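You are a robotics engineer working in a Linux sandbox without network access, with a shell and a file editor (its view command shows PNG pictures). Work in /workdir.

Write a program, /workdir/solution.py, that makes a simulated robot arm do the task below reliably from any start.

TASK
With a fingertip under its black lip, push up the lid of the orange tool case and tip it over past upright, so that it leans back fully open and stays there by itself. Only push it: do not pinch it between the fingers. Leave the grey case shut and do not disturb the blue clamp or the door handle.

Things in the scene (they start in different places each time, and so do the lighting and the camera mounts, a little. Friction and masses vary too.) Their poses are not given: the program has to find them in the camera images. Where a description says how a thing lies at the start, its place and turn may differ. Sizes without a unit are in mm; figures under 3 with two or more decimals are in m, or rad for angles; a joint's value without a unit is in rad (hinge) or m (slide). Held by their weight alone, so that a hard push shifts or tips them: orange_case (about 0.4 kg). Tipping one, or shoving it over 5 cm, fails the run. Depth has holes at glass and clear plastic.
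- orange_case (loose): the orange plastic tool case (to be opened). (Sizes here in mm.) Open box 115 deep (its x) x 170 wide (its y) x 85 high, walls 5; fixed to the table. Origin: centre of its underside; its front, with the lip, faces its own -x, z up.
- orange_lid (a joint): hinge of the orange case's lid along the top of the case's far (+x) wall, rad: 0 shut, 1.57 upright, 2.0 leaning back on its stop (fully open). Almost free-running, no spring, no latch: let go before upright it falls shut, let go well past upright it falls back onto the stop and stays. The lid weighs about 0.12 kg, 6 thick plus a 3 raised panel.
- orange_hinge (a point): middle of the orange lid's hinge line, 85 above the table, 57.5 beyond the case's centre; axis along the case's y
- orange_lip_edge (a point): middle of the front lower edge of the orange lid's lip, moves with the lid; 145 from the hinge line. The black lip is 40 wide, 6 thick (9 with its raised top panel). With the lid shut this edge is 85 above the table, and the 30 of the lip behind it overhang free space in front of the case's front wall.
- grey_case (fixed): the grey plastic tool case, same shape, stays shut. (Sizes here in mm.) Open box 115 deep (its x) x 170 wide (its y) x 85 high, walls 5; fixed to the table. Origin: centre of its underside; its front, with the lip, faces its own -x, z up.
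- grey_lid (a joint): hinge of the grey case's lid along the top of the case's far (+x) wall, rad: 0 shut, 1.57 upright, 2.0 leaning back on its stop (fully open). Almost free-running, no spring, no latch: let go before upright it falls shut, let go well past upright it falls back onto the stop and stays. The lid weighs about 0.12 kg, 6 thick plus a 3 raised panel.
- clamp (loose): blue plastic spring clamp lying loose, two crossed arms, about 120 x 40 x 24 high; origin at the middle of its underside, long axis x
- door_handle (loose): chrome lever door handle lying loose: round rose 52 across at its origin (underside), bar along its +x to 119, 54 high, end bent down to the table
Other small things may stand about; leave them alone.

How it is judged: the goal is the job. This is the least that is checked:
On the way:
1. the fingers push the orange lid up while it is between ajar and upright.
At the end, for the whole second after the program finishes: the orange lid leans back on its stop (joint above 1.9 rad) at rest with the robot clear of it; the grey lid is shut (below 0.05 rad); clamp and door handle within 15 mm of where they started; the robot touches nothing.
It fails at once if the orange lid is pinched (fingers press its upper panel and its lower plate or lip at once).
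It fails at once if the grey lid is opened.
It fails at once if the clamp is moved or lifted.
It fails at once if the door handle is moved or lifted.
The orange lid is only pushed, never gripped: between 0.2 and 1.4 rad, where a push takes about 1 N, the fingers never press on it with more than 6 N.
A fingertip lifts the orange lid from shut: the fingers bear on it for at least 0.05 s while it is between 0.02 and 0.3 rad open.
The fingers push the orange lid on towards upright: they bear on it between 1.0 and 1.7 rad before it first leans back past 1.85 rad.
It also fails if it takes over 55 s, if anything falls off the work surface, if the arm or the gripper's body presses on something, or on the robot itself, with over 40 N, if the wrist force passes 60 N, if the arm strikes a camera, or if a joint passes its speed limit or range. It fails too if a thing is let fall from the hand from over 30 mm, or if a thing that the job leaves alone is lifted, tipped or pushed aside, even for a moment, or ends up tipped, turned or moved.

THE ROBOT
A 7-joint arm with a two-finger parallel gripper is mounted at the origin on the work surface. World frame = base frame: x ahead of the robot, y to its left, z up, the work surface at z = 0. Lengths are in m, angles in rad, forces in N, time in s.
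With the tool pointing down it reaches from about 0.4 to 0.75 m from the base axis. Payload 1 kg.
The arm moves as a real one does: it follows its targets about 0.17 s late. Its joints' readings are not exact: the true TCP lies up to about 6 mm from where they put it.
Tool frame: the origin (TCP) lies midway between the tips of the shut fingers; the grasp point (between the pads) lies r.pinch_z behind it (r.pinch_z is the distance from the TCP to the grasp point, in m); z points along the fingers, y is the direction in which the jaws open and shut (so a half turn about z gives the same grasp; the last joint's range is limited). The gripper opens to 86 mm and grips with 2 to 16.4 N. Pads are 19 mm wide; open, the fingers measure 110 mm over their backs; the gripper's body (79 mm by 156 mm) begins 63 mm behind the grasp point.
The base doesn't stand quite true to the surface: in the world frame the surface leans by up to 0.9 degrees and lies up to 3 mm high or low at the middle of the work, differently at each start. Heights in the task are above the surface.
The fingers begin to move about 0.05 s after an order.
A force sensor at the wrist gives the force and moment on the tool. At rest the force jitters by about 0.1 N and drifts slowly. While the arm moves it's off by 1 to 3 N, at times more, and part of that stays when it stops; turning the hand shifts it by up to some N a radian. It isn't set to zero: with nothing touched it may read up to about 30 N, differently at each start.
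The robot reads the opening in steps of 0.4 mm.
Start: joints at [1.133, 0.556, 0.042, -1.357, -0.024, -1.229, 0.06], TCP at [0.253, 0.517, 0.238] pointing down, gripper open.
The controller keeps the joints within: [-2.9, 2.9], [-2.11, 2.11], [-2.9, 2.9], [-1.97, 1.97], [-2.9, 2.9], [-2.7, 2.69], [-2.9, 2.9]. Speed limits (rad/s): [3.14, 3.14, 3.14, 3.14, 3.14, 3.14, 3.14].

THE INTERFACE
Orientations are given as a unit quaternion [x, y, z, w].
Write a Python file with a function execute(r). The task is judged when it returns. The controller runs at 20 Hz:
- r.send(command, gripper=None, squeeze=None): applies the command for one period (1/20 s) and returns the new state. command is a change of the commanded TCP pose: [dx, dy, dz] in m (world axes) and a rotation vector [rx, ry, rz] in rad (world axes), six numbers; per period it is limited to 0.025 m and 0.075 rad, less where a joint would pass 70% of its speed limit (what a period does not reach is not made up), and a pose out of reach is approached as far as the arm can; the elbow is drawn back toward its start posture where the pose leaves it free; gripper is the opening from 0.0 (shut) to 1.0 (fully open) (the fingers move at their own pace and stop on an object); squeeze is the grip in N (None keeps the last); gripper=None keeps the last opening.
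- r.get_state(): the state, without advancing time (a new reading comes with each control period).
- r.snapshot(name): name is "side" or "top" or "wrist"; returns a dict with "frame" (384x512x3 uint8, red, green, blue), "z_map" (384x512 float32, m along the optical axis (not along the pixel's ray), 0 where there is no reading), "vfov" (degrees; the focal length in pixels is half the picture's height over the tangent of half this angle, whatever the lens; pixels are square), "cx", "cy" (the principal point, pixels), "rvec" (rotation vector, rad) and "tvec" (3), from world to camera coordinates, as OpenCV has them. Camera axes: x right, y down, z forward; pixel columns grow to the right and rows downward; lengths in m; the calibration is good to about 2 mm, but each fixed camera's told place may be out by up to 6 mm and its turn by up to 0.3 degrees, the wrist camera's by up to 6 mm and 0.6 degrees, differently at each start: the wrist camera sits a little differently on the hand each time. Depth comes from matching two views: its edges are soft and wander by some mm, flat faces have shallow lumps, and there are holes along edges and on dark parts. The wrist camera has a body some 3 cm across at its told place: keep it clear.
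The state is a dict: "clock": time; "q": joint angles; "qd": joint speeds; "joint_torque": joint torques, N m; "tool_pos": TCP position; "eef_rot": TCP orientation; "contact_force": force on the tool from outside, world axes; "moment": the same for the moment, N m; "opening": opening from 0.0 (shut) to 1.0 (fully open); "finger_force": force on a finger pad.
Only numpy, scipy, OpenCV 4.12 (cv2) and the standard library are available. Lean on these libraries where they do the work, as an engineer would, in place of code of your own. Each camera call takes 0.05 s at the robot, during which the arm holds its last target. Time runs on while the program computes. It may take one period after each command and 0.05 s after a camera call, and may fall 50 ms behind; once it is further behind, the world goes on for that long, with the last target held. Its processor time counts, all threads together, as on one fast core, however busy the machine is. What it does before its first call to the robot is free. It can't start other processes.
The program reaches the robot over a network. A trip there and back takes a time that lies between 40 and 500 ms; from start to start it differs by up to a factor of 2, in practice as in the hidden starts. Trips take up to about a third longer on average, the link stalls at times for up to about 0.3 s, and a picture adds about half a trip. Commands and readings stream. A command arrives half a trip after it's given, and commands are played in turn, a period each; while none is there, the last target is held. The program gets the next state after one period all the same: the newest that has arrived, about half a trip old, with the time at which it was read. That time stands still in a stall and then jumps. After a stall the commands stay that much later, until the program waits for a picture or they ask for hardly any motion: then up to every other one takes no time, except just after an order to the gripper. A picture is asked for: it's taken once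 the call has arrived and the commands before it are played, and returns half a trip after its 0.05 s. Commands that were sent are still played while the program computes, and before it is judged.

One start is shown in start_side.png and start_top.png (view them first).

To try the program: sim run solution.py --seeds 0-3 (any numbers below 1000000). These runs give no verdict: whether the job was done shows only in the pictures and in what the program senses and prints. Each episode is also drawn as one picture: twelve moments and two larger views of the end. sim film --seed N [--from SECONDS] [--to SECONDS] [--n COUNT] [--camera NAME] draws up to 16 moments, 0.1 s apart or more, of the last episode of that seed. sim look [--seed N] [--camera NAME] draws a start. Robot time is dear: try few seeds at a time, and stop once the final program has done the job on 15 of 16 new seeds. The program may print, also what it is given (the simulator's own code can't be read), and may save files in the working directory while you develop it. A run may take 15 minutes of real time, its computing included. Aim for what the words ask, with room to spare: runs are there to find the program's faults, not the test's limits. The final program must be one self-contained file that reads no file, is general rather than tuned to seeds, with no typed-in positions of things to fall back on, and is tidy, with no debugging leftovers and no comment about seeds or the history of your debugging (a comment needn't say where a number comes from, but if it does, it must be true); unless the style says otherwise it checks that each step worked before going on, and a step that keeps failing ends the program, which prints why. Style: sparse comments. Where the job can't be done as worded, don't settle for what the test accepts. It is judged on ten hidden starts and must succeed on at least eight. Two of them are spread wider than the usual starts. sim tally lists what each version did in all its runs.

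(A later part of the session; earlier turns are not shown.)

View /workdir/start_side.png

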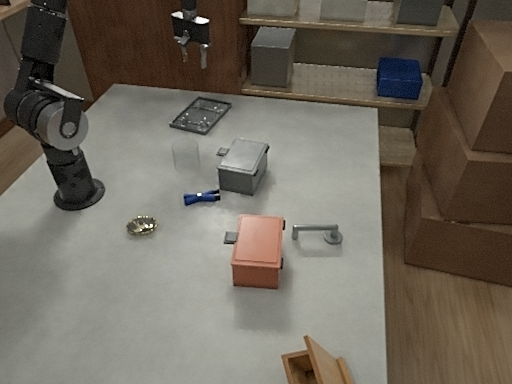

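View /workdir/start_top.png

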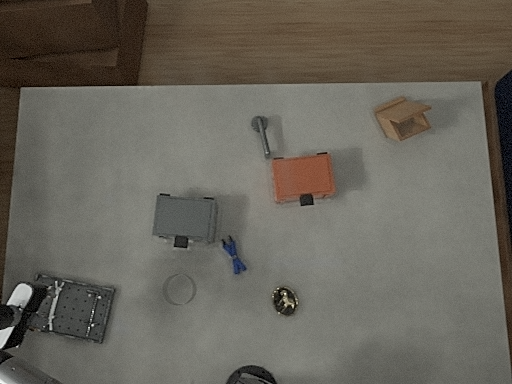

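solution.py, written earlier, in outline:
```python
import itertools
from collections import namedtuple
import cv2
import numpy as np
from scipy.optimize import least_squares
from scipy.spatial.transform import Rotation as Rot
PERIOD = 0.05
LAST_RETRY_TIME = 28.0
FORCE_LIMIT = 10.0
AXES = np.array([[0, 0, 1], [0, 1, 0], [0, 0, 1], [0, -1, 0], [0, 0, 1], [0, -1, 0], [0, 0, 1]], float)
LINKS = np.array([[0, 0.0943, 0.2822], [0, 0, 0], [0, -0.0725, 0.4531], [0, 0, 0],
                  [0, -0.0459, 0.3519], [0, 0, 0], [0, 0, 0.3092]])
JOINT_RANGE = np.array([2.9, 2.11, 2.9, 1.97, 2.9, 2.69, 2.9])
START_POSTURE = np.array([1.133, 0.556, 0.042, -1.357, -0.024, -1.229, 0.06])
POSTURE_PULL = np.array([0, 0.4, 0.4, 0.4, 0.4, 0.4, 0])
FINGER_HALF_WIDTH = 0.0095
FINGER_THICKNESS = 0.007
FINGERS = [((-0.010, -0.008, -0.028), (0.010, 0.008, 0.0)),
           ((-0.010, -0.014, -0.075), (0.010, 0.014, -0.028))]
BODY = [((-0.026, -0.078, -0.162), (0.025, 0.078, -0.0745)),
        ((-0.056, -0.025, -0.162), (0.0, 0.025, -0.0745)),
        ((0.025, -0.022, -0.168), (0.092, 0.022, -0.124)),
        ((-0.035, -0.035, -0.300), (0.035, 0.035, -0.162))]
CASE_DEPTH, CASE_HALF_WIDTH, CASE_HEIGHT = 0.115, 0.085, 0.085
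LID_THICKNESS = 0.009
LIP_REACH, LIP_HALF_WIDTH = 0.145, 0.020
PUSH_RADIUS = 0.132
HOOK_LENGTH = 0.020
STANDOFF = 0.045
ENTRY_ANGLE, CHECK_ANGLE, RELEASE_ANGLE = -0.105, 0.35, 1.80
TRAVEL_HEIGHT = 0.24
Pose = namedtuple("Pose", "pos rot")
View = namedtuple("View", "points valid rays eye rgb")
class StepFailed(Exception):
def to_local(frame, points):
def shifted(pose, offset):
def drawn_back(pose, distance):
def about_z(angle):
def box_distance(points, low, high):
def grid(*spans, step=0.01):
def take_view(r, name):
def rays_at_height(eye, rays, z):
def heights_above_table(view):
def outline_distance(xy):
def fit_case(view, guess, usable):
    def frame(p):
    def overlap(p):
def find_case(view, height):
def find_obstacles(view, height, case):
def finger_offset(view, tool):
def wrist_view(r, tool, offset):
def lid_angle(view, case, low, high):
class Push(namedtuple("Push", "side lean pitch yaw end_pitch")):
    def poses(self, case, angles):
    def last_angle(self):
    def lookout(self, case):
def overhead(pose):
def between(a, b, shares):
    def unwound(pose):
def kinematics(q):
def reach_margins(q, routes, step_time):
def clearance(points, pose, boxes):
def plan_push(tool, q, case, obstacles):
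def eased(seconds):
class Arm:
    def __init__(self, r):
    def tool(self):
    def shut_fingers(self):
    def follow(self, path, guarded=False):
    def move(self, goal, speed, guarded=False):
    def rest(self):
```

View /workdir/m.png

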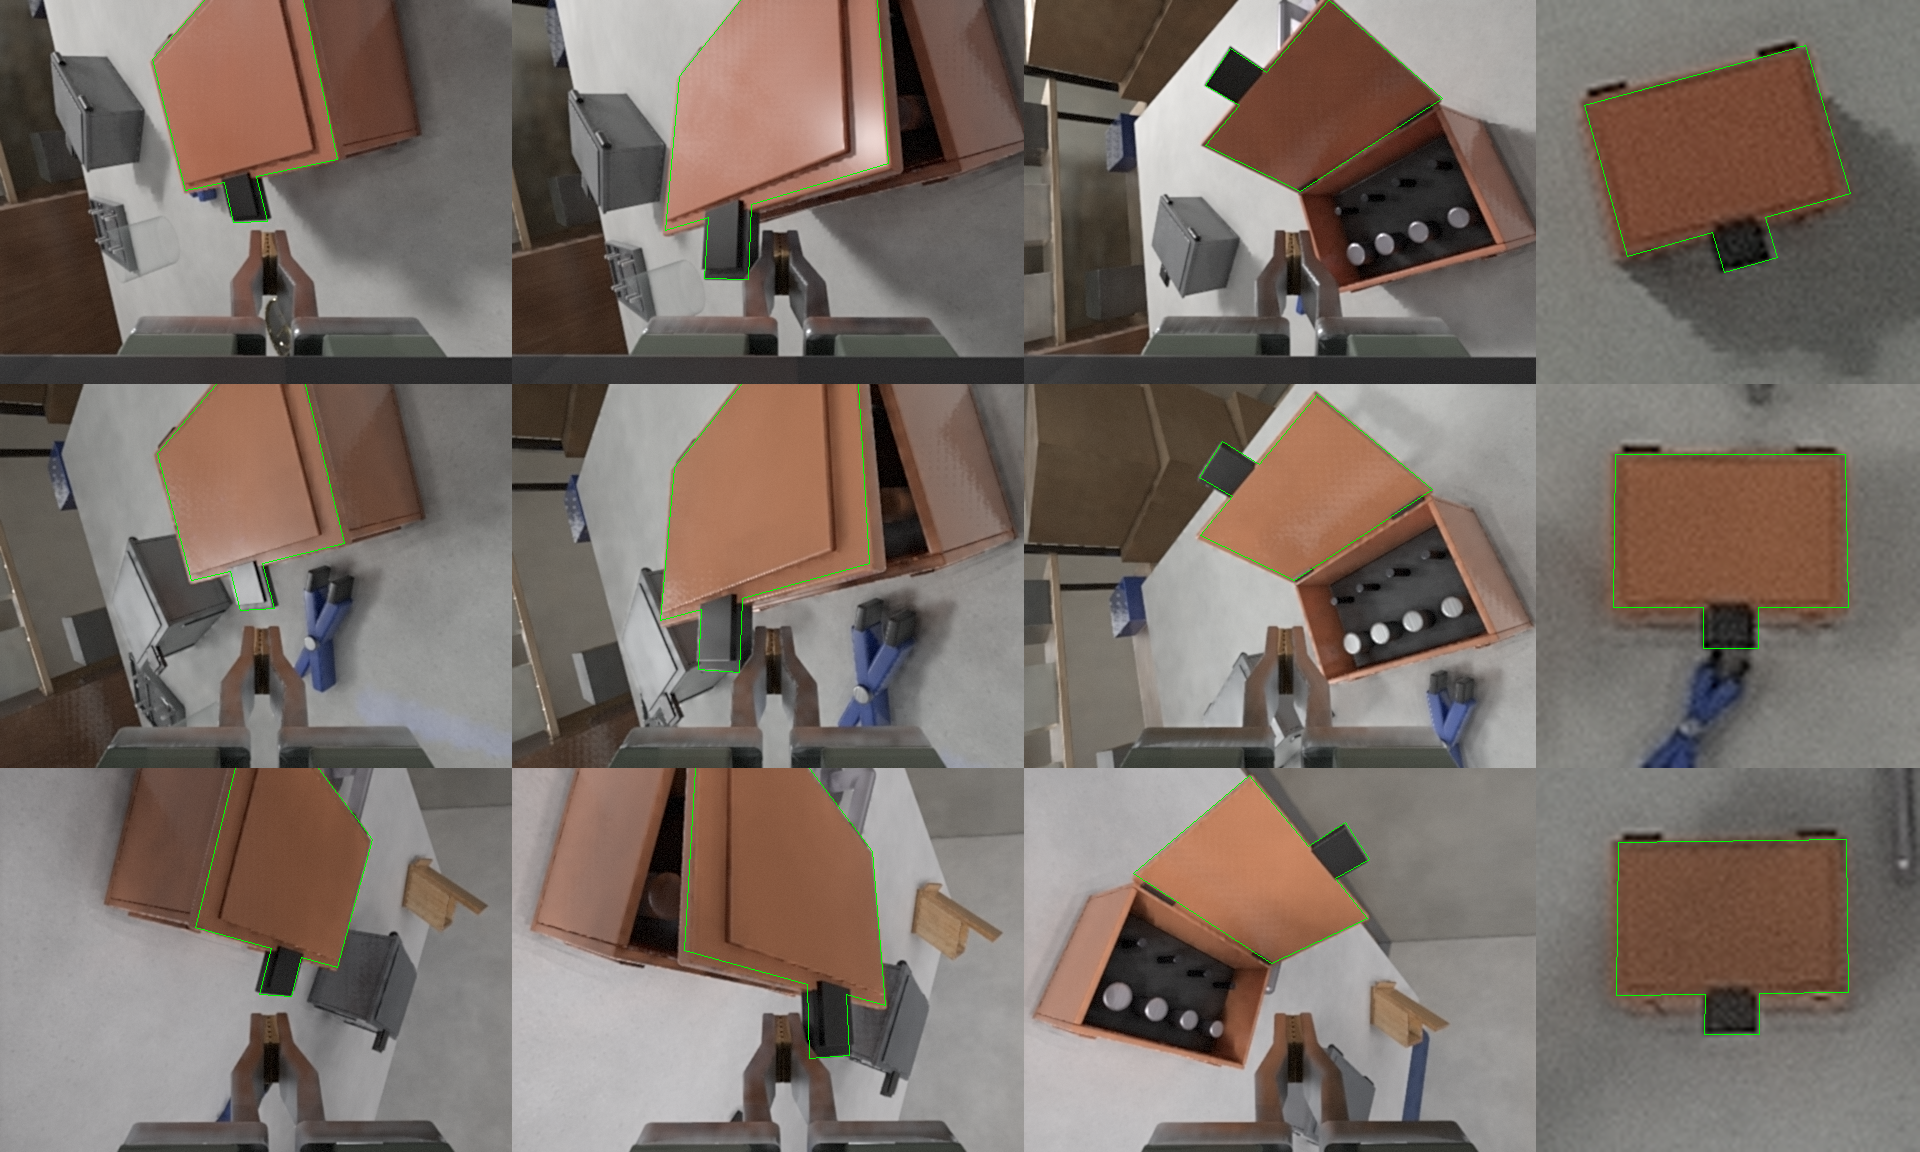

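```bash
cd /workdir; sim run solution.py --seeds 100-107
```

```text
seed 100: ran (21.9 s, 0.46 s of it while the program computed)
  peaks (forces smoothed over 0.04 s; joint_speed as a share of its limit): {'wrist_N': 1.0, 'joint_speed': 0.13}
  printed:
    The lid is open, seen at 2.00 rad
seed 101: ran (24.52 s, 1.0 s of it while the program computed)
  peaks (forces smoothed over 0.04 s; joint_speed as a share of its limit): {'wrist_N': 2.6, 'joint_speed': 0.23}
  printed:
    The lid is open, seen at 1.96 rad
seed 102: ran (23.19 s, 0.57 s of it while the program computed)
  peaks (forces smoothed over 0.04 s; joint_speed as a share of its limit): {'wrist_N': 0.92, 'joint_speed': 0.13}
  printed:
    The lid is open, seen at 2.02 rad
seed 103: ran (23.53 s, 0.57 s of it while the program computed)
  peaks (forces smoothed over 0.04 s; joint_speed as a share of its limit): {'wrist_N': 1.21, 'joint_speed': 0.22}
  printed:
    The lid is open, seen at 1.99 rad
seed 104: ran (21.02 s, 0.63 s of it while the program computed)
  peaks (forces smoothed over 0.04 s; joint_speed as a share of its limit): {'wrist_N': 0.81, 'joint_speed': 0.12}
  printed:
    The lid is open, seen at 2.01 rad
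seed 105: ran (22.92 s, 0.63 s of it while the program computed)
  peaks (forces smoothed over 0.04 s; joint_speed as a share of its limit): {'wrist_N': 1.8, 'joint_speed': 0.12}
  printed:
    The lid is open, seen at 1.99 rad
seed 106: ran (24.52 s, 0.81 s of it while the program computed)
  peaks (forces smoothed over 0.04 s; joint_speed as a share of its limit): {'wrist_N': 2.76, 'joint_speed': 0.24}
  printed:
    The lid is open, seen at 1.97 rad
seed 107: ran (21.62 s, 0.7 s of it while the program computed)
  peaks (forces smoothed over 0.04 s; joint_speed as a share of its limit): {'wrist_N': 2.16, 'joint_speed': 0.26}
  printed:
    The lid is open, seen at 1.99 rad
seed 100 drawn, picture: /workdir/pics/film_16_100.png
seed 101 drawn, picture: /workdir/pics/film_16_101.png
seed 102 drawn, picture: /workdir/pics/film_16_102.png
seed 103 drawn, picture: /workdir/pics/film_16_103.png
seed 104 drawn, picture: /workdir/pics/film_16_104.png
seed 105 drawn, picture: /workdir/pics/film_16_105.png
seed 106 drawn, picture: /workdir/pics/film_16_106.png
seed 107 drawn, picture: /workdir/pics/film_16_107.png
8 run
```

```bash
cd /workdir; sim film --seed 106 --from 11 --to 21 --n 16 --camera wrist; sim film --seed 101 --from 11 --to 21 --n 16 --camera wrist
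```

View /workdir/pics/film_16_106.png

```text
picture: /workdir/pics/part_2_106.png
picture: /workdir/pics/part_3_101.png
```

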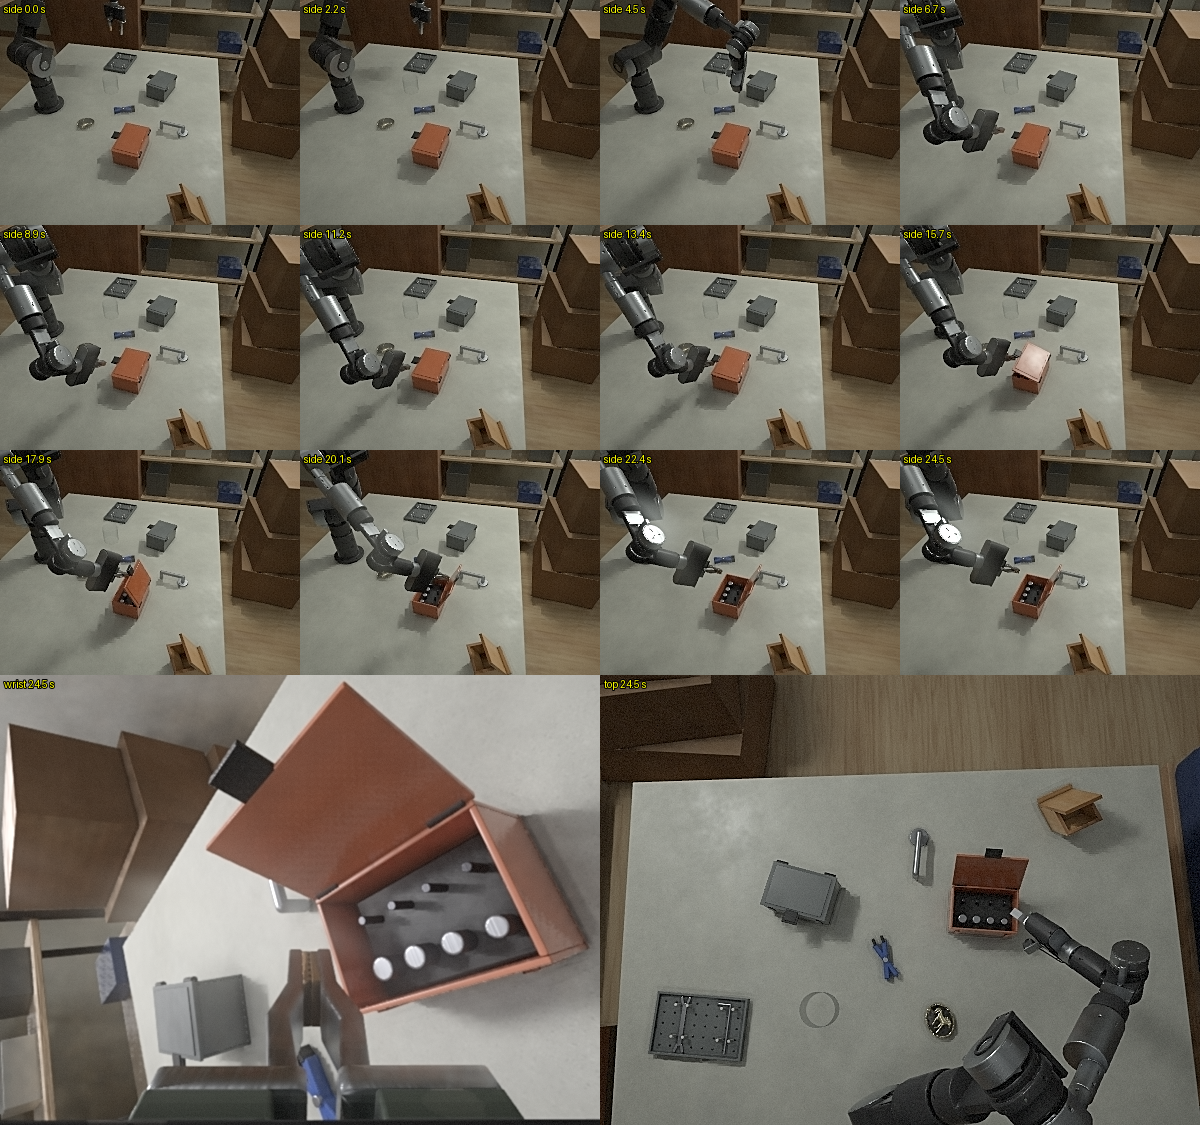

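View /workdir/pics/part_2_106.png

```bash
cd /workdir; sim run dev/try.py --seeds 106; sim run dev/try.py --seeds 101;  ls -t dev/log* | head -2
```

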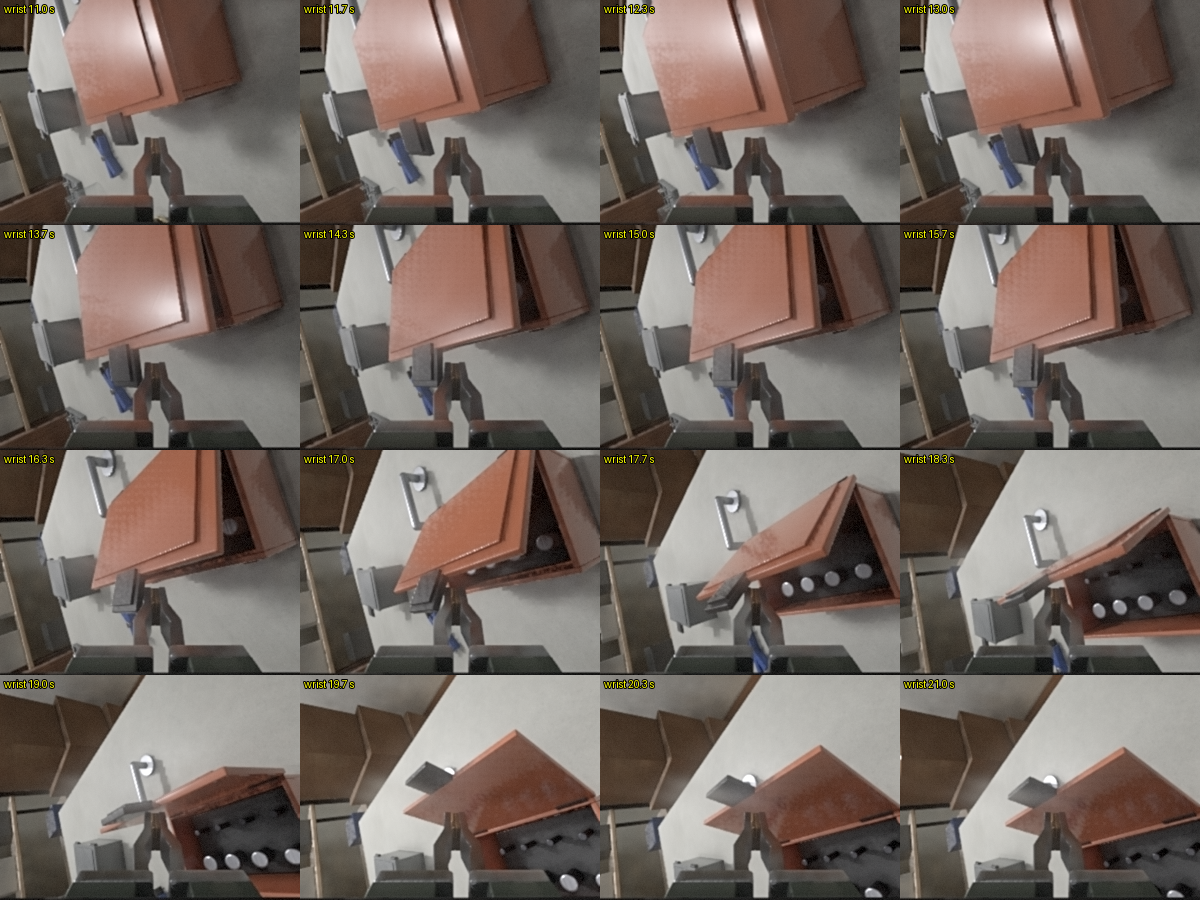

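```text
seed 106: ran (25.22 s, 1.12 s of it while the program computed)
  peaks (forces smoothed over 0.04 s; joint_speed as a share of its limit): {'wrist_N': 2.5, 'joint_speed': 0.24}
  printed:
    top [ 0.5945 -0.2361  0.0765] -0.088 (-1, 50, -6, 24, 15)
    off [ 0.     -0.0006  0.    ]
    wrist-top [-0.0014 -0.006   0.0079] -0.034 9.6667
    angle 0.4596513651932424
    angle 1.9649626657844501
    The lid is open, seen at 1.96 rad
    q4 -1.63 -1.28 |q6| 0.99
    /workdir/dev/log_53273.pkl
seed 106 drawn, picture: /workdir/pics/film_17_106.png
1 run
seed 101: ran (24.77 s, 1.07 s of it while the program computed)
  peaks (forces smoothed over 0.04 s; joint_speed as a share of its limit): {'wrist_N': 2.62, 'joint_speed': 0.23}
  printed:
    top [ 0.6482 -0.2654  0.0812] -0.088 (-1, 50, -6, 24, 15)
    off [ 0.0029 -0.0002  0.    ]
    wrist-top [-0.0027 -0.0099  0.0044] -0.01 9.4167
    angle 0.47726587346681887
    angle 1.959747382268962
    The lid is open, seen at 1.96 rad
    q4 -1.42 -1.07 |q6| 1.05
    /workdir/dev/log_27874.pkl
seed 101 drawn, picture: /workdir/pics/film_18_101.png
1 run
dev/log_27874.pkl
dev/log_53273.pkl
```

```bash
cd /workdir; cat > dev/force.py <<'E'
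import sys,pickle;sys.path.insert(0,'/workdir')
from solution import *
np.set_printoptions(precision=1,suppress=True,linewidth=150)
for f in sys.argv[1:]:
    log,sn,D=pickle.load(open(f,'rb'));case=Pose(D['case'][0],Rot.from_quat(D['case'][1]));t0=[s for n,v,s in sn if n=='wrist'][1]['clock']
    L=[s for s in log if s['clock']>t0+1];F0=L[0]['contact_force'];print(f)
    for s in L[::4]:
        c=to_local(case,s['tool_pos']+Rot.from_quat(s['eef_rot']).apply([.0095,D['push'][0]*.007,-.02]))
        print('%.1f a=%.2f r=%.1f y=%.1f'%(s['clock'],np.arctan2(c[2],-c[0]),1e3*np.hypot(c[0],c[2]),c[1]*1e3),case.rot.inv().apply(s['contact_force']-F0))
E
python3 dev/force.py dev/log_53273.pkl dev/log_27874.pkl; python3 dev/show.py dev/log_53273.pkl dev/log_27874.pkl
```

View /workdir/m.png

```text
dev/log_53273.pkl
10.5 a=0.18 r=144.3 y=-59.6 [0. 0. 0.]
10.7 a=0.12 r=142.3 y=-54.4 [-0.3 -0.1 -0.2]
10.9 a=0.11 r=141.3 y=-53.0 [-0.3 -0.3 -0.1]
11.1 a=0.11 r=140.5 y=-51.7 [-0.8 -0.2  0.2]
11.3 a=0.11 r=140.7 y=-51.6 [-0.3 -0.2 -0.2]
11.5 a=0.10 r=140.7 y=-51.6 [-0.3  0.   0. ]
11.7 a=0.07 r=140.4 y=-49.4 [-0.3 -0.  -0.4]
11.9 a=0.03 r=139.7 y=-45.3 [-0.5 -0.2 -0.2]
12.1 a=-0.00 r=136.8 y=-37.5 [-0.5 -0.   0.2]
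12.3 a=-0.04 r=135.0 y=-30.6 [-0.8  0.2 -0.5]
12.5 a=-0.07 r=134.2 y=-27.1 [-0.6  0.  -0.3]
12.7 a=-0.10 r=133.5 y=-23.1 [-0.3  0.2  0.2]
12.9 a=-0.10 r=133.4 y=-21.7 [-0.5  0.3  0. ]
13.1 a=-0.10 r=133.6 y=-20.7 [-0.4  0.4 -0.2]
13.3 a=-0.07 r=133.4 y=-20.3 [-0.7  0.1 -0.1]
13.5 a=-0.02 r=132.9 y=-20.3 [-0.3  0.  -0.7]
13.7 a=0.04 r=132.9 y=-20.7 [-1.2  0.3 -0.8]
13.9 a=0.11 r=133.3 y=-21.2 [-0.1  0.6 -0.7]
14.1 a=0.17 r=133.4 y=-21.3 [ 0.2 -0.4 -0.7]
14.3 a=0.22 r=133.4 y=-21.5 [ 0.   0.1 -0.8]
14.5 a=0.27 r=133.3 y=-21.5 [-0.9 -0.1 -1. ]
14.7 a=0.31 r=133.3 y=-21.5 [-0.8 -0.5 -0.6]
14.9 a=0.34 r=133.2 y=-21.5 [-1.2 -0.  -0.2]
15.1 a=0.34 r=133.1 y=-21.5 [-1.2 -0.1 -0.7]
15.3 a=0.34 r=133.1 y=-21.6 [-1.2 -0.1 -0.7]
15.7 a=0.34 r=133.0 y=-21.6 [-1.4 -0.4 -0.6]
15.9 a=0.35 r=133.0 y=-21.6 [-1.4 -0.1 -0.9]
16.1 a=0.36 r=132.8 y=-21.6 [-1.1  0.  -1. ]
16.3 a=0.39 r=132.8 y=-21.7 [-1.4 -0.1 -0.8]
16.5 a=0.42 r=132.8 y=-21.7 [-1.1 -0.5 -0.7]
16.7 a=0.47 r=132.9 y=-21.7 [-1.1  0.1 -1.1]
16.9 a=0.52 r=133.0 y=-21.6 [-0.8 -0.4 -0.7]
17.1 a=0.58 r=133.3 y=-21.5 [-0.5 -0.3 -0.8]
17.3 a=0.64 r=133.7 y=-20.8 [-1.   0.2 -0.7]
17.5 a=0.72 r=133.2 y=-21.7 [-1.7 -0.  -0.3]
17.7 a=0.80 r=132.7 y=-21.6 [-0.6 -0.6 -0.3]
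17.9 a=0.88 r=132.4 y=-21.5 [-1.   0.3 -0.2]
18.1 a=0.96 r=132.2 y=-21.4 [-0.9  0.5 -0.7]
18.3 a=1.04 r=132.1 y=-21.3 [-1.4  0.6 -0.1]
18.5 a=1.12 r=131.9 y=-21.4 [-0.3  0.2 -0.6]
18.7 a=1.21 r=131.8 y=-21.5 [-1.1  0.1 -0.6]
18.9 a=1.29 r=132.1 y=-21.7 [-1.1  0.  -0.4]
19.1 a=1.37 r=133.3 y=-21.8 [-0.9 -0.5 -0.2]
19.3 a=1.45 r=134.3 y=-21.6 [-0.1 -0.6 -0.9]
19.5 a=1.47 r=132.2 y=-22.1 [-0.5  0.2  0. ]
19.7 a=1.53 r=131.7 y=-21.5 [-0.6 -0.1 -0.5]
19.9 a=1.59 r=131.4 y=-21.5 [-1.4 -0.2  0.3]
20.1 a=1.65 r=131.3 y=-21.5 [-0.9 -0.3 -0.1]
20.3 a=1.69 r=131.2 y=-21.5 [-0.7  0.4 -0.5]
20.5 a=1.72 r=131.2 y=-21.5 [-0.6  0.  -0. ]
20.7 a=1.74 r=131.2 y=-21.5 [-1.1  0.  -0.1]
20.9 a=1.75 r=131.3 y=-21.5 [-1.   0.1 -0.3]
21.1 a=1.75 r=131.5 y=-21.1 [-1.   0.1 -0.2]
21.3 a=1.76 r=131.9 y=-20.5 [-0.7 -0.1 -0.3]
21.5 a=1.75 r=131.9 y=-22.0 [-0.3  0.   0.1]
21.7 a=1.67 r=132.1 y=-25.5 [-0.5 -0.3  0.4]
21.9 a=1.56 r=138.5 y=-30.1 [-0.1  0.5 -0. ]
22.1 a=1.44 r=144.7 y=-37.3 [-1.  -0.2 -0.4]
22.3 a=1.32 r=155.1 y=-43.6 [-1.4 -0.1 -0.5]
22.5 a=1.22 r=165.9 y=-48.6 [-0.3 -0.1 -0.1]
22.7 a=1.16 r=175.9 y=-52.4 [-0.7 -0.3 -0.2]
22.9 a=1.11 r=184.2 y=-54.9 [-1.4 -0.2 -0.1]
23.1 a=1.09 r=187.7 y=-55.9 [-0.5 -0.4 -0.2]
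23.3 a=1.08 r=188.3 y=-56.3 [-0.8 -0.2  0. ]
dev/log_27874.pkl
10.3 a=0.15 r=143.5 y=-57.0 [0. 0. 0.]
10.5 a=0.12 r=142.2 y=-54.9 [-0.7 -0.5  0.8]
10.7 a=0.12 r=141.5 y=-53.8 [-0.4 -0.1  0.3]
10.9 a=0.12 r=141.0 y=-52.6 [-0.6 -0.4  0.5]
11.1 a=0.12 r=140.4 y=-51.4 [-0.6 -0.4  0.4]
11.3 a=0.10 r=139.8 y=-49.3 [-1.2 -0.4  0.8]
11.5 a=0.06 r=139.2 y=-46.8 [-0.7  0.   1.3]
11.7 a=0.02 r=138.1 y=-42.0 [-1.3 -0.5  0.8]
11.9 a=-0.02 r=135.2 y=-33.9 [-1.1 -0.3  0.7]
12.1 a=-0.06 r=133.7 y=-27.8 [-0.7 -0.1  1. ]
12.3 a=-0.09 r=132.8 y=-23.1 [-0.6 -0.5  0.5]
12.5 a=-0.10 r=132.4 y=-20.8 [-0.4  0.   0.6]
12.7 a=-0.10 r=132.4 y=-20.1 [-0.6 -0.1  0.5]
12.9 a=-0.10 r=132.6 y=-19.1 [-0.6 -0.1  0.6]
13.1 a=-0.05 r=131.8 y=-18.7 [-0.8  0.4  0.7]
13.3 a=0.01 r=131.8 y=-19.2 [-0.9  0.1 -0. ]
13.5 a=0.08 r=132.6 y=-19.8 [-0.3 -0.6  0.1]
13.7 a=0.14 r=132.6 y=-20.2 [-0.8 -0.3 -0.2]
13.9 a=0.19 r=132.5 y=-20.4 [-1.  -0.5  0. ]
14.1 a=0.25 r=132.4 y=-20.4 [-1.3 -0.5 -0.7]
14.3 a=0.30 r=132.4 y=-20.5 [-1.4 -0.2  0.5]
14.5 a=0.33 r=132.3 y=-20.5 [-1.6 -0.7  0.3]
14.7 a=0.34 r=132.3 y=-20.5 [-1.5 -0.6  0.4]
14.9 a=0.35 r=132.3 y=-20.5 [-1.5 -0.4  0.4]
15.1 a=0.35 r=132.3 y=-20.5 [-1.5 -0.5  0.4]
15.4 a=0.35 r=132.3 y=-20.5 [-1.5 -0.6  0.4]
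15.6 a=0.36 r=132.1 y=-20.5 [-1.4 -0.3  0.2]
15.8 a=0.37 r=132.2 y=-20.5 [-1.3 -1.   0.2]
16.0 a=0.41 r=132.2 y=-20.3 [-1.1 -0.7  0.1]
16.2 a=0.45 r=132.3 y=-20.3 [-1.3 -0.2  0.4]
16.4 a=0.50 r=132.3 y=-20.7 [-1.1  0.1 -0.1]
16.6 a=0.55 r=132.7 y=-21.2 [-1.1  0.2 -0.1]
16.8 a=0.61 r=133.0 y=-21.1 [-0.8 -0.6  0.4]
17.0 a=0.68 r=132.8 y=-19.9 [-2.1 -0.   0.8]
17.2 a=0.76 r=132.2 y=-19.9 [-1.2 -0.3  0.7]
17.4 a=0.84 r=132.0 y=-20.0 [-1.  -0.   0.1]
17.6 a=0.93 r=131.9 y=-20.1 [-0.9  0.1  0. ]
17.8 a=1.01 r=131.9 y=-20.2 [-0.8 -0.1  1.2]
18.0 a=1.10 r=131.8 y=-20.3 [-1.2 -0.2  0.5]
18.2 a=1.18 r=131.8 y=-20.3 [-1.5  0.4 -0. ]
18.4 a=1.26 r=132.5 y=-20.6 [-1.1 -0.5  1.1]
18.6 a=1.35 r=134.2 y=-20.7 [-0.7 -0.8  0.6]
18.8 a=1.42 r=134.0 y=-20.6 [-0.9 -0.7  0.7]
19.0 a=1.49 r=132.3 y=-20.5 [-0.3 -0.1  0.5]
19.2 a=1.55 r=131.8 y=-20.4 [-1.2 -0.4  0.5]
19.4 a=1.61 r=131.7 y=-20.3 [-0.6 -0.3  1. ]
19.6 a=1.66 r=131.8 y=-20.3 [-0.8 -0.3  0.5]
19.8 a=1.70 r=132.0 y=-20.2 [-0.7 -0.1  0.8]
20.0 a=1.73 r=132.2 y=-20.1 [-0.7 -0.4  0.4]
20.2 a=1.75 r=131.9 y=-20.3 [-1.  -0.2  0.8]
20.4 a=1.76 r=131.8 y=-20.4 [-1.2 -0.3  0.8]
20.6 a=1.76 r=131.9 y=-19.9 [-1.1  0.1  0.6]
20.8 a=1.76 r=132.1 y=-19.5 [-1.1 -0.2  0.8]
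21.0 a=1.76 r=132.3 y=-19.1 [-0.9 -0.3  0.8]
21.2 a=1.73 r=128.9 y=-23.2 [-0.6 -0.4  0.1]
21.4 a=1.63 r=134.5 y=-26.6 [-0.7 -0.5  0.4]
21.6 a=1.52 r=141.2 y=-31.0 [-0.6 -0.3  0.2]
21.8 a=1.40 r=149.1 y=-38.7 [-0.8  0.7  1.2]
22.0 a=1.29 r=158.8 y=-44.0 [-0.2 -0.2  0.5]
22.2 a=1.20 r=170.0 y=-49.0 [-0.9 -0.1  0.8]
22.4 a=1.14 r=179.6 y=-52.4 [-0.4 -0.5  0.8]
22.6 a=1.10 r=186.0 y=-54.4 [-0.3 -0.6  0.5]
22.8 a=1.09 r=187.9 y=-54.7 [-0.5 -0.3  0.8]
23.0 a=1.09 r=188.2 y=-55.3 [-0.5 -0.5  0.8]
```

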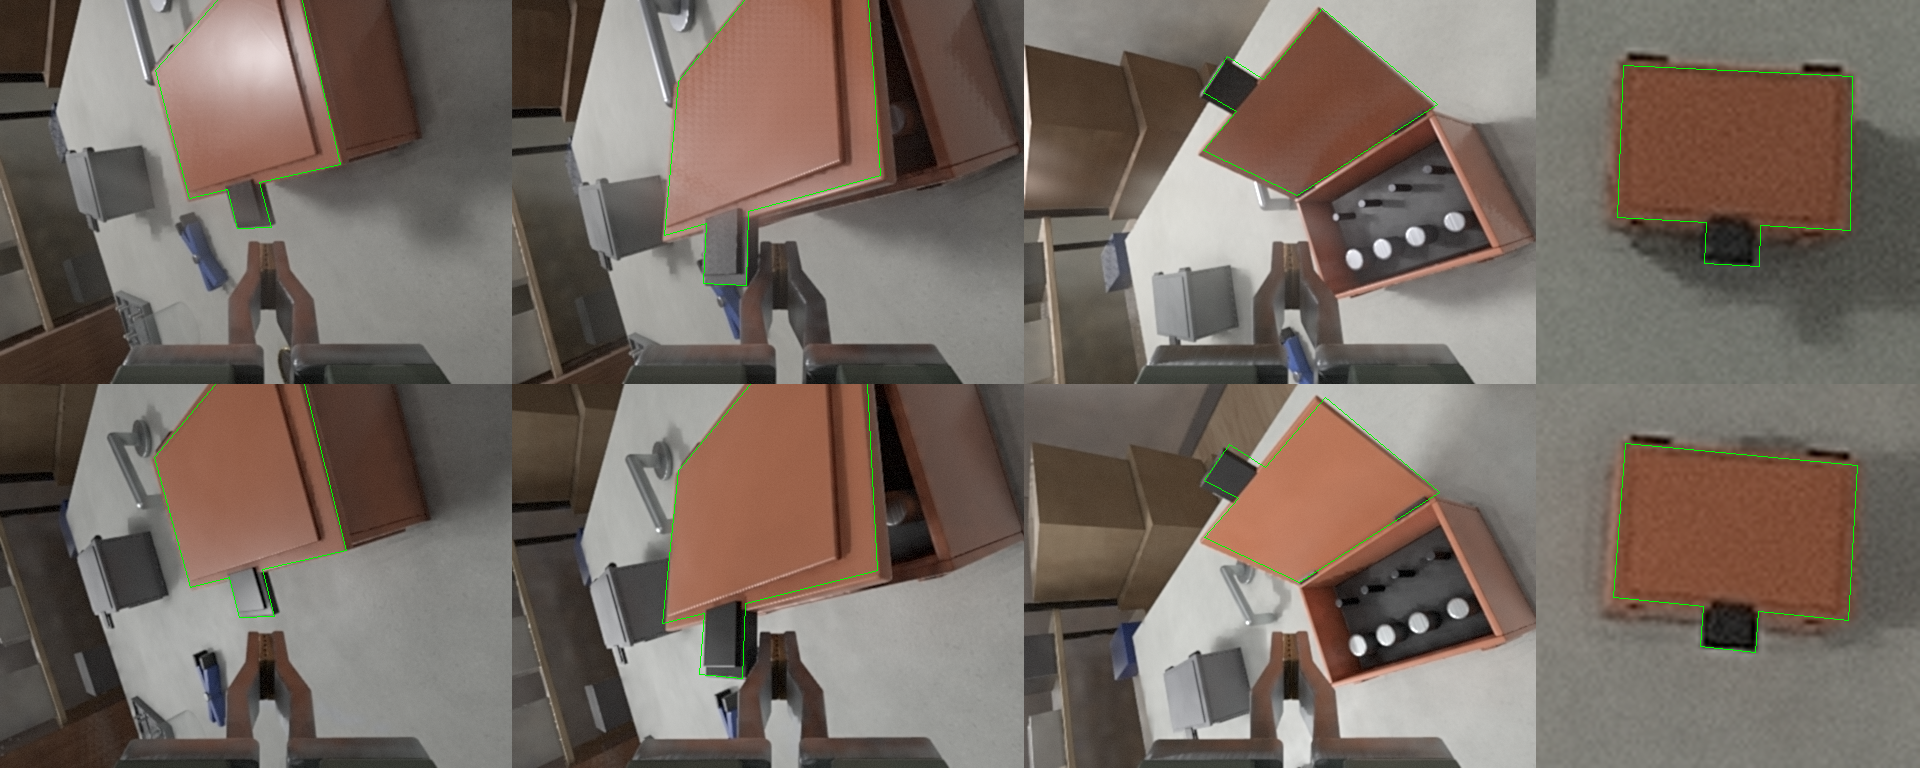

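```bash
cd /workdir; cat > dev/acc.py <<'E'
import sys,pickle,glob,numpy as np
from scipy.ndimage import median_filter
np.set_printoptions(precision=2,suppress=True,linewidth=150)
for f in sys.argv[1:]:
    log,sn,D=pickle.load(open(f,'rb'))
    t,i=np.unique([s['clock'] for s in log],return_index=True);p=np.array([log[k]['tool_pos'] for k in i]);F=np.array([log[k]['contact_force'] for k in i])
    v=np.gradient(p,t,axis=0);a=np.linalg.norm(np.gradient(v,t,axis=0),axis=1)
    d=np.linalg.norm(F-median_filter(F,(21,1)),axis=1)
    print(f,'gaps',t[:-1][np.diff(t)>.14]);k=np.argsort(-a)[:5];print(' acc',t[k],a[k]);k=np.argsort(-d)[:5];print(' F',t[k],d[k])
    if f in sys.argv[1:3]:print(np.linalg.norm(v,axis=1)[(t>2)&(t<7.5)])
E
python3 dev/acc.py dev/log_53273.pkl dev/log_27874.pkl dev/log_74942.pkl dev/log_86184.pkl
```

```text
dev/log_53273.pkl gaps [ 0.68  3.44  8.97 15.37 19.1 ]
 acc [ 3.88  3.82  3.92  3.73 21.48] [2.25 1.53 1.51 0.67 0.48]
 F [4.23 4.18 4.33 3.88 4.38] [2.7  2.67 2.25 2.19 2.19]
[0.01 0.02 0.05 0.07 0.08 0.09 0.11 0.13 0.14 0.15 0.15 0.17 0.18 0.19 0.2  0.21 0.22 0.23 0.24 0.25 0.26 0.27 0.27 0.28 0.29 0.29 0.3  0.3  0.31
 0.3  0.02 0.02 0.02 0.16 0.27 0.31 0.3  0.31 0.32 0.34 0.34 0.33 0.33 0.34 0.34 0.34 0.33 0.33 0.33 0.33 0.33 0.32 0.32 0.31 0.3  0.29 0.29 0.28
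 0.28 0.27 0.26 0.26 0.25 0.24 0.23 0.22 0.21 0.21 0.19 0.18 0.17 0.16 0.15 0.14 0.13 0.12 0.1  0.08 0.06 0.05 0.04 0.02 0.01 0.01 0.03 0.05 0.06
 0.08 0.1  0.11 0.12 0.13 0.13 0.14 0.14 0.14 0.14 0.14 0.13 0.13 0.12 0.11 0.1  0.08 0.06 0.04]
dev/log_27874.pkl gaps [ 0.68  3.97  8.63 15.07]
 acc [4.33 4.28 4.18 4.13 4.38] [2.34 2.06 2.01 1.7  0.78]
 F [4.33 4.18 4.28 3.48 4.13] [3.99 3.36 3.07 3.07 2.84]
[0.05 0.06 0.07 0.08 0.11 0.13 0.14 0.14 0.15 0.16 0.17 0.18 0.19 0.2  0.21 0.22 0.23 0.24 0.25 0.25 0.26 0.27 0.27 0.28 0.29 0.29 0.3  0.31 0.31
 0.32 0.32 0.33 0.33 0.34 0.34 0.34 0.34 0.34 0.33 0.33 0.26 0.16 0.08 0.14 0.25 0.35 0.35 0.32 0.3  0.31 0.33 0.33 0.32 0.31 0.3  0.3  0.3  0.29
 0.28 0.28 0.27 0.26 0.26 0.25 0.24 0.23 0.22 0.22 0.2  0.19 0.18 0.17 0.16 0.15 0.14 0.13 0.11 0.08 0.07 0.05 0.05 0.04 0.03 0.02 0.01 0.03 0.05
 0.07 0.09 0.1  0.11 0.12 0.13 0.14 0.14 0.14 0.14 0.14 0.14 0.13 0.12 0.11 0.1  0.08 0.07 0.04 0.03 0.02]
dev/log_74942.pkl gaps [ 0.12  0.67  7.78 13.95 15.26]
 acc [3.88 2.28 2.33 4.03 1.88] [0.73 0.71 0.62 0.56 0.47]
 F [3.27 3.33 3.93 3.17 3.88] [2.65 2.59 2.18 2.13 2.09]
dev/log_86184.pkl gaps [ 0.66  5.88 10.48 12.18 14.59 17.05 20.15]
 acc [ 2.28  2.32  2.57 18.73  6.97] [0.72 0.65 0.6  0.59 0.58]
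 F [3.52 3.18 3.13 3.23 2.83] [2.75 2.5  2.03 1.66 1.59]
```

```bash
cd /workdir; sim run solution.py --seeds 108-115; python3 - <<'E'
import cv2,glob,numpy as np,re
fs=[]
for s in range(100,116):
    g=glob.glob(f'pics/film_16_{s}.png') or sorted(glob.glob(f'pics/film_*_{s}.png'))
    im=cv2.imread(g[0]);a,b=im[0:225,0:300],im[450:675,900:1200]
    t=np.hstack([a,b,cv2.resize(im[675:,600:],(300,225),interpolation=cv2.INTER_AREA)]);cv2.putText(t,str(s),(5,215),0,.6,(0,255,255),2);fs.append(t)
for k in (0,1):cv2.imwrite(f'e{k}.png',np.vstack([np.hstack(fs[8*k+i:8*k+i+2]) for i in range(0,8,2)]))
E
```

View /workdir/e0.png

View /workdir/e1.png

```text
seed 108: ran (20.98 s, 0.61 s of it while the program computed)
  peaks (forces smoothed over 0.04 s; joint_speed as a share of its limit): {'wrist_N': 1.09, 'joint_speed': 0.16}
  printed:
    The lid is open, seen at 1.99 rad
seed 109: ran (25.17 s, 0.98 s of it while the program computed)
  peaks (forces smoothed over 0.04 s; joint_speed as a share of its limit): {'wrist_N': 0.87, 'joint_speed': 0.23}
  printed:
    The lid is open, seen at 1.97 rad
seed 110: ran (24.25 s, 0.93 s of it while the program computed)
  peaks (forces smoothed over 0.04 s; joint_speed as a share of its limit): {'wrist_N': 1.24, 'joint_speed': 0.25}
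  printed:
    The lid is open, seen at 1.96 rad
seed 111: ran (22.61 s, 0.71 s of it while the program computed)
  peaks (forces smoothed over 0.04 s; joint_speed as a share of its limit): {'wrist_N': 1.01, 'joint_speed': 0.26}
  printed:
    The lid is open, seen at 1.99 rad
seed 112: ran (21.61 s, 0.79 s of it while the program computed)
  peaks (forces smoothed over 0.04 s; joint_speed as a share of its limit): {'wrist_N': 0.91, 'joint_speed': 0.15}
  printed:
    The lid is open, seen at 1.97 rad
seed 113: ran (24.27 s, 0.91 s of it while the program computed)
  peaks (forces smoothed over 0.04 s; joint_speed as a share of its limit): {'wrist_N': 2.42, 'joint_speed': 0.25}
  printed:
    The lid is open, seen at 1.99 rad
seed 114: ran (23.89 s, 0.76 s of it while the program computed)
  peaks (forces smoothed over 0.04 s; joint_speed as a share of its limit): {'wrist_N': 1.13, 'joint_speed': 0.23}
  printed:
    The lid is open, seen at 1.98 rad
seed 115: ran (23.93 s, 0.88 s of it while the program computed)
  peaks (forces smoothed over 0.04 s; joint_speed as a share of its limit): {'wrist_N': 0.88, 'joint_speed': 0.25}
  printed:
    The lid is open, seen at 2.02 rad
seed 108 drawn, picture: /workdir/pics/film_26_108.png
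seed 109 drawn, picture: /workdir/pics/film_26_109.png
seed 110 drawn, picture: /workdir/pics/film_26_110.png
seed 111 drawn, picture: /workdir/pics/film_26_111.png
seed 112 drawn, picture: /workdir/pics/film_26_112.png
seed 113 drawn, picture: /workdir/pics/film_26_113.png
seed 114 drawn, picture: /workdir/pics/film_26_114.png
seed 115 drawn, picture: /workdir/pics/film_26_115.png
8 run
```

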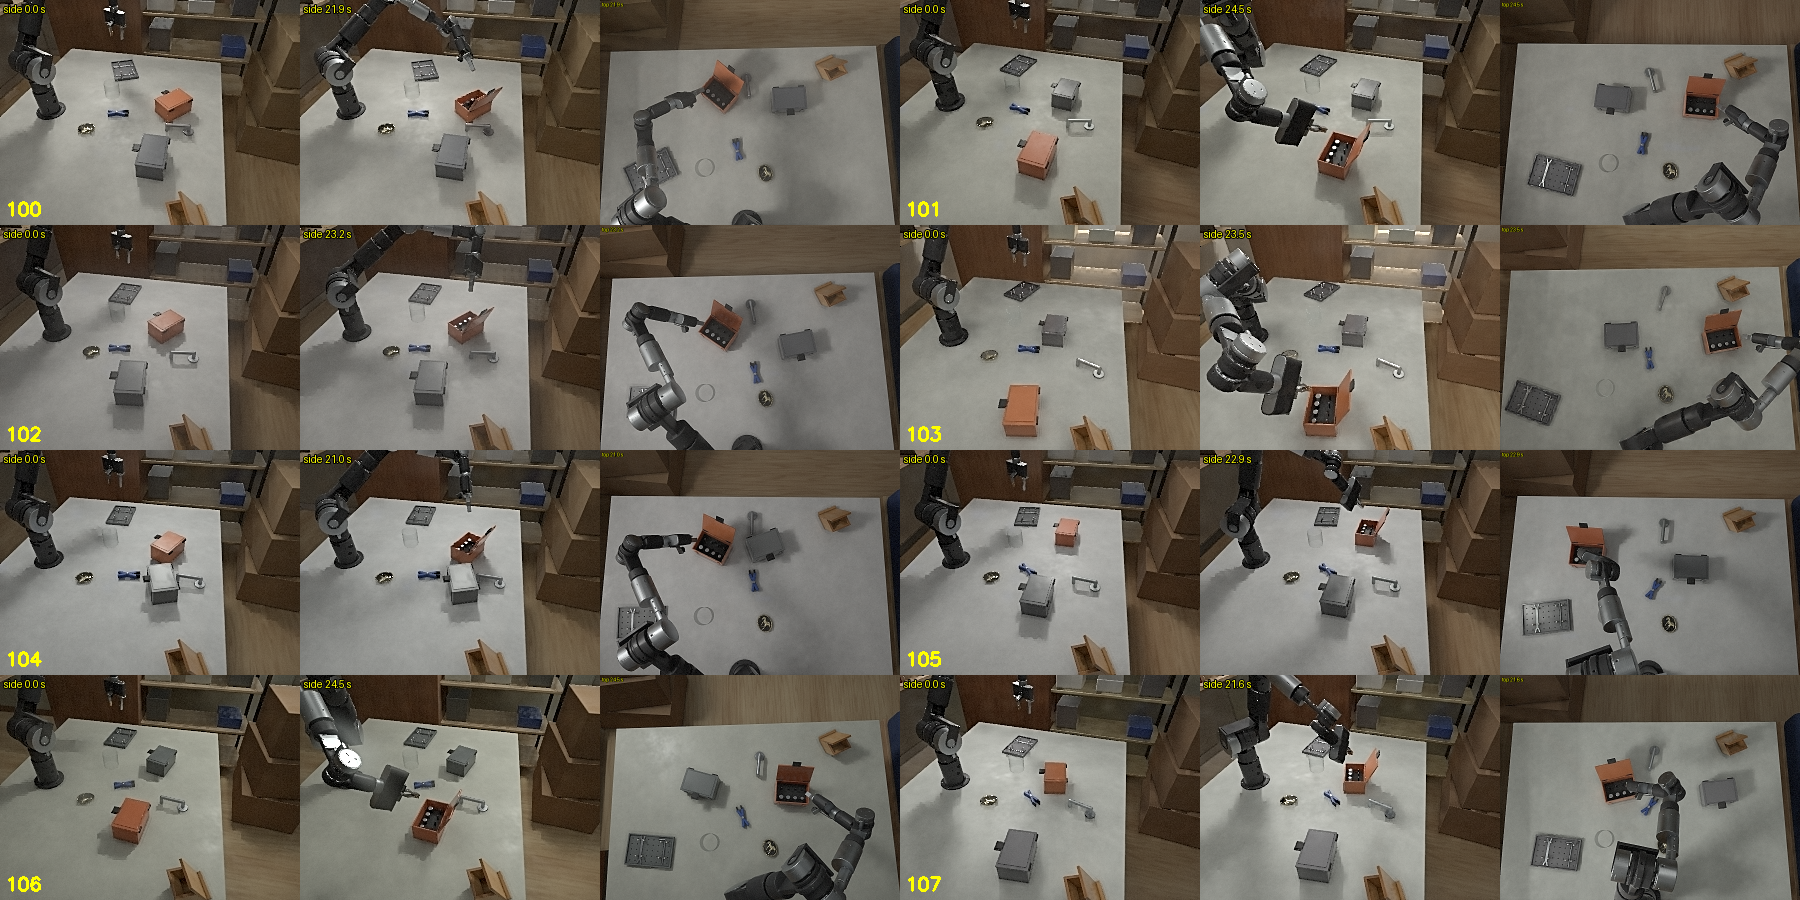

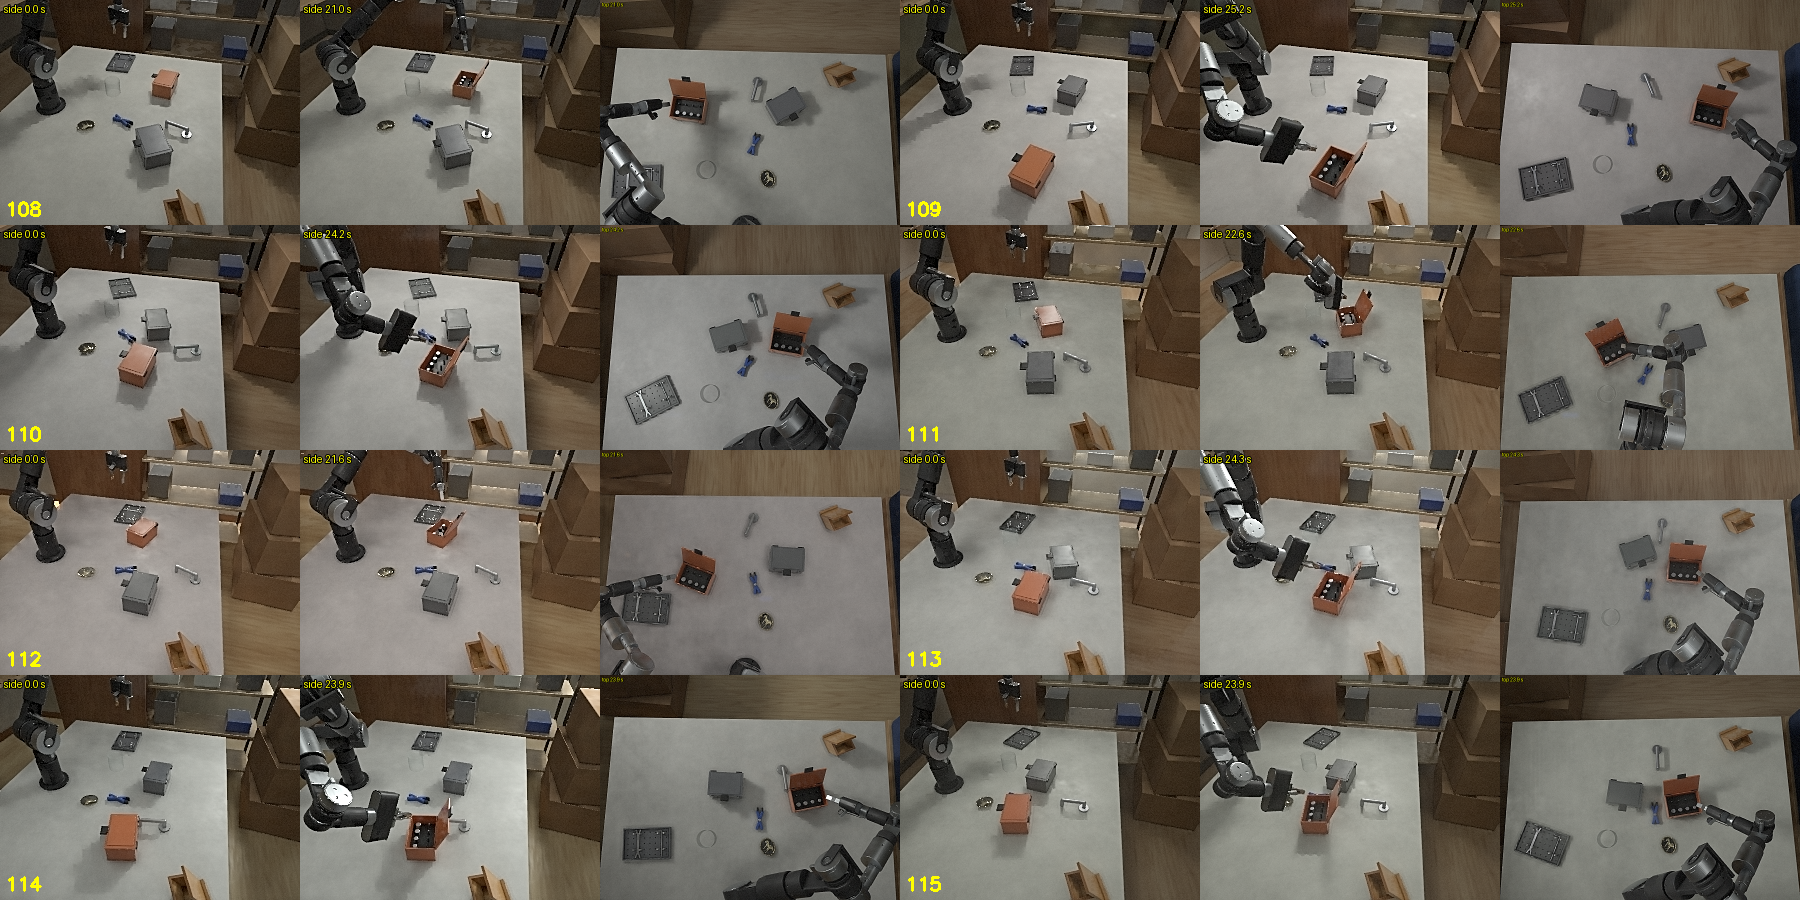

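```bash
cd /workdir; rm -f m.png e0.png e1.png; grep -nE "#|open\(|pickle|seed|print" solution.py; wc -l solution.py; sim tally
```

```text
19:# Arm
27:# Hand, as (low, high) corners of boxes in the tool frame
37:# Case
42:# Push
83:# ---------------------------------------------------------------- vision
132:    # A ray that ends below the lid has passed outside its outline.
204:# ---------------------------------------------------------------- planning
321:# ---------------------------------------------------------------- motion
383:# ---------------------------------------------------------------- the job
446:            print(f"Trying again: {failure}")
451:        print(f"The lid is open, seen at {run(r):.2f} rad")
453:        print(f"Stopped: {failure}")
453 solution.py
version 1, dev/probe.py: 1 runs, on seeds 0; peak wrist force 1 N, highest fall 0 mm, largest shift of a thing to be left alone 0 mm
version 2, dev/probe2.py: 1 runs, on seeds 1; peak wrist force 1 N, highest fall 0 mm, largest shift of a thing to be left alone 0 mm
version 3, dev/try.py: 2 runs, on seeds 1-2; peak wrist force 1 N, highest fall 0 mm, largest shift of a thing to be left alone 0 mm
version 4, dev/try.py: 5 runs, on seeds 5-7,101,106; peak wrist force 3 N, highest fall 0 mm, largest shift of a thing to be left alone 0 mm
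version 5, dev/fault.py: 1 runs, on seeds 8; peak wrist force 1 N, highest fall 0 mm, largest shift of a thing to be left alone 0 mm
version 6, solution.py as it stands: 16 runs, on seeds 100-115; peak wrist force 3 N, highest fall 0 mm, largest shift of a thing to be left alone 0 mm
```

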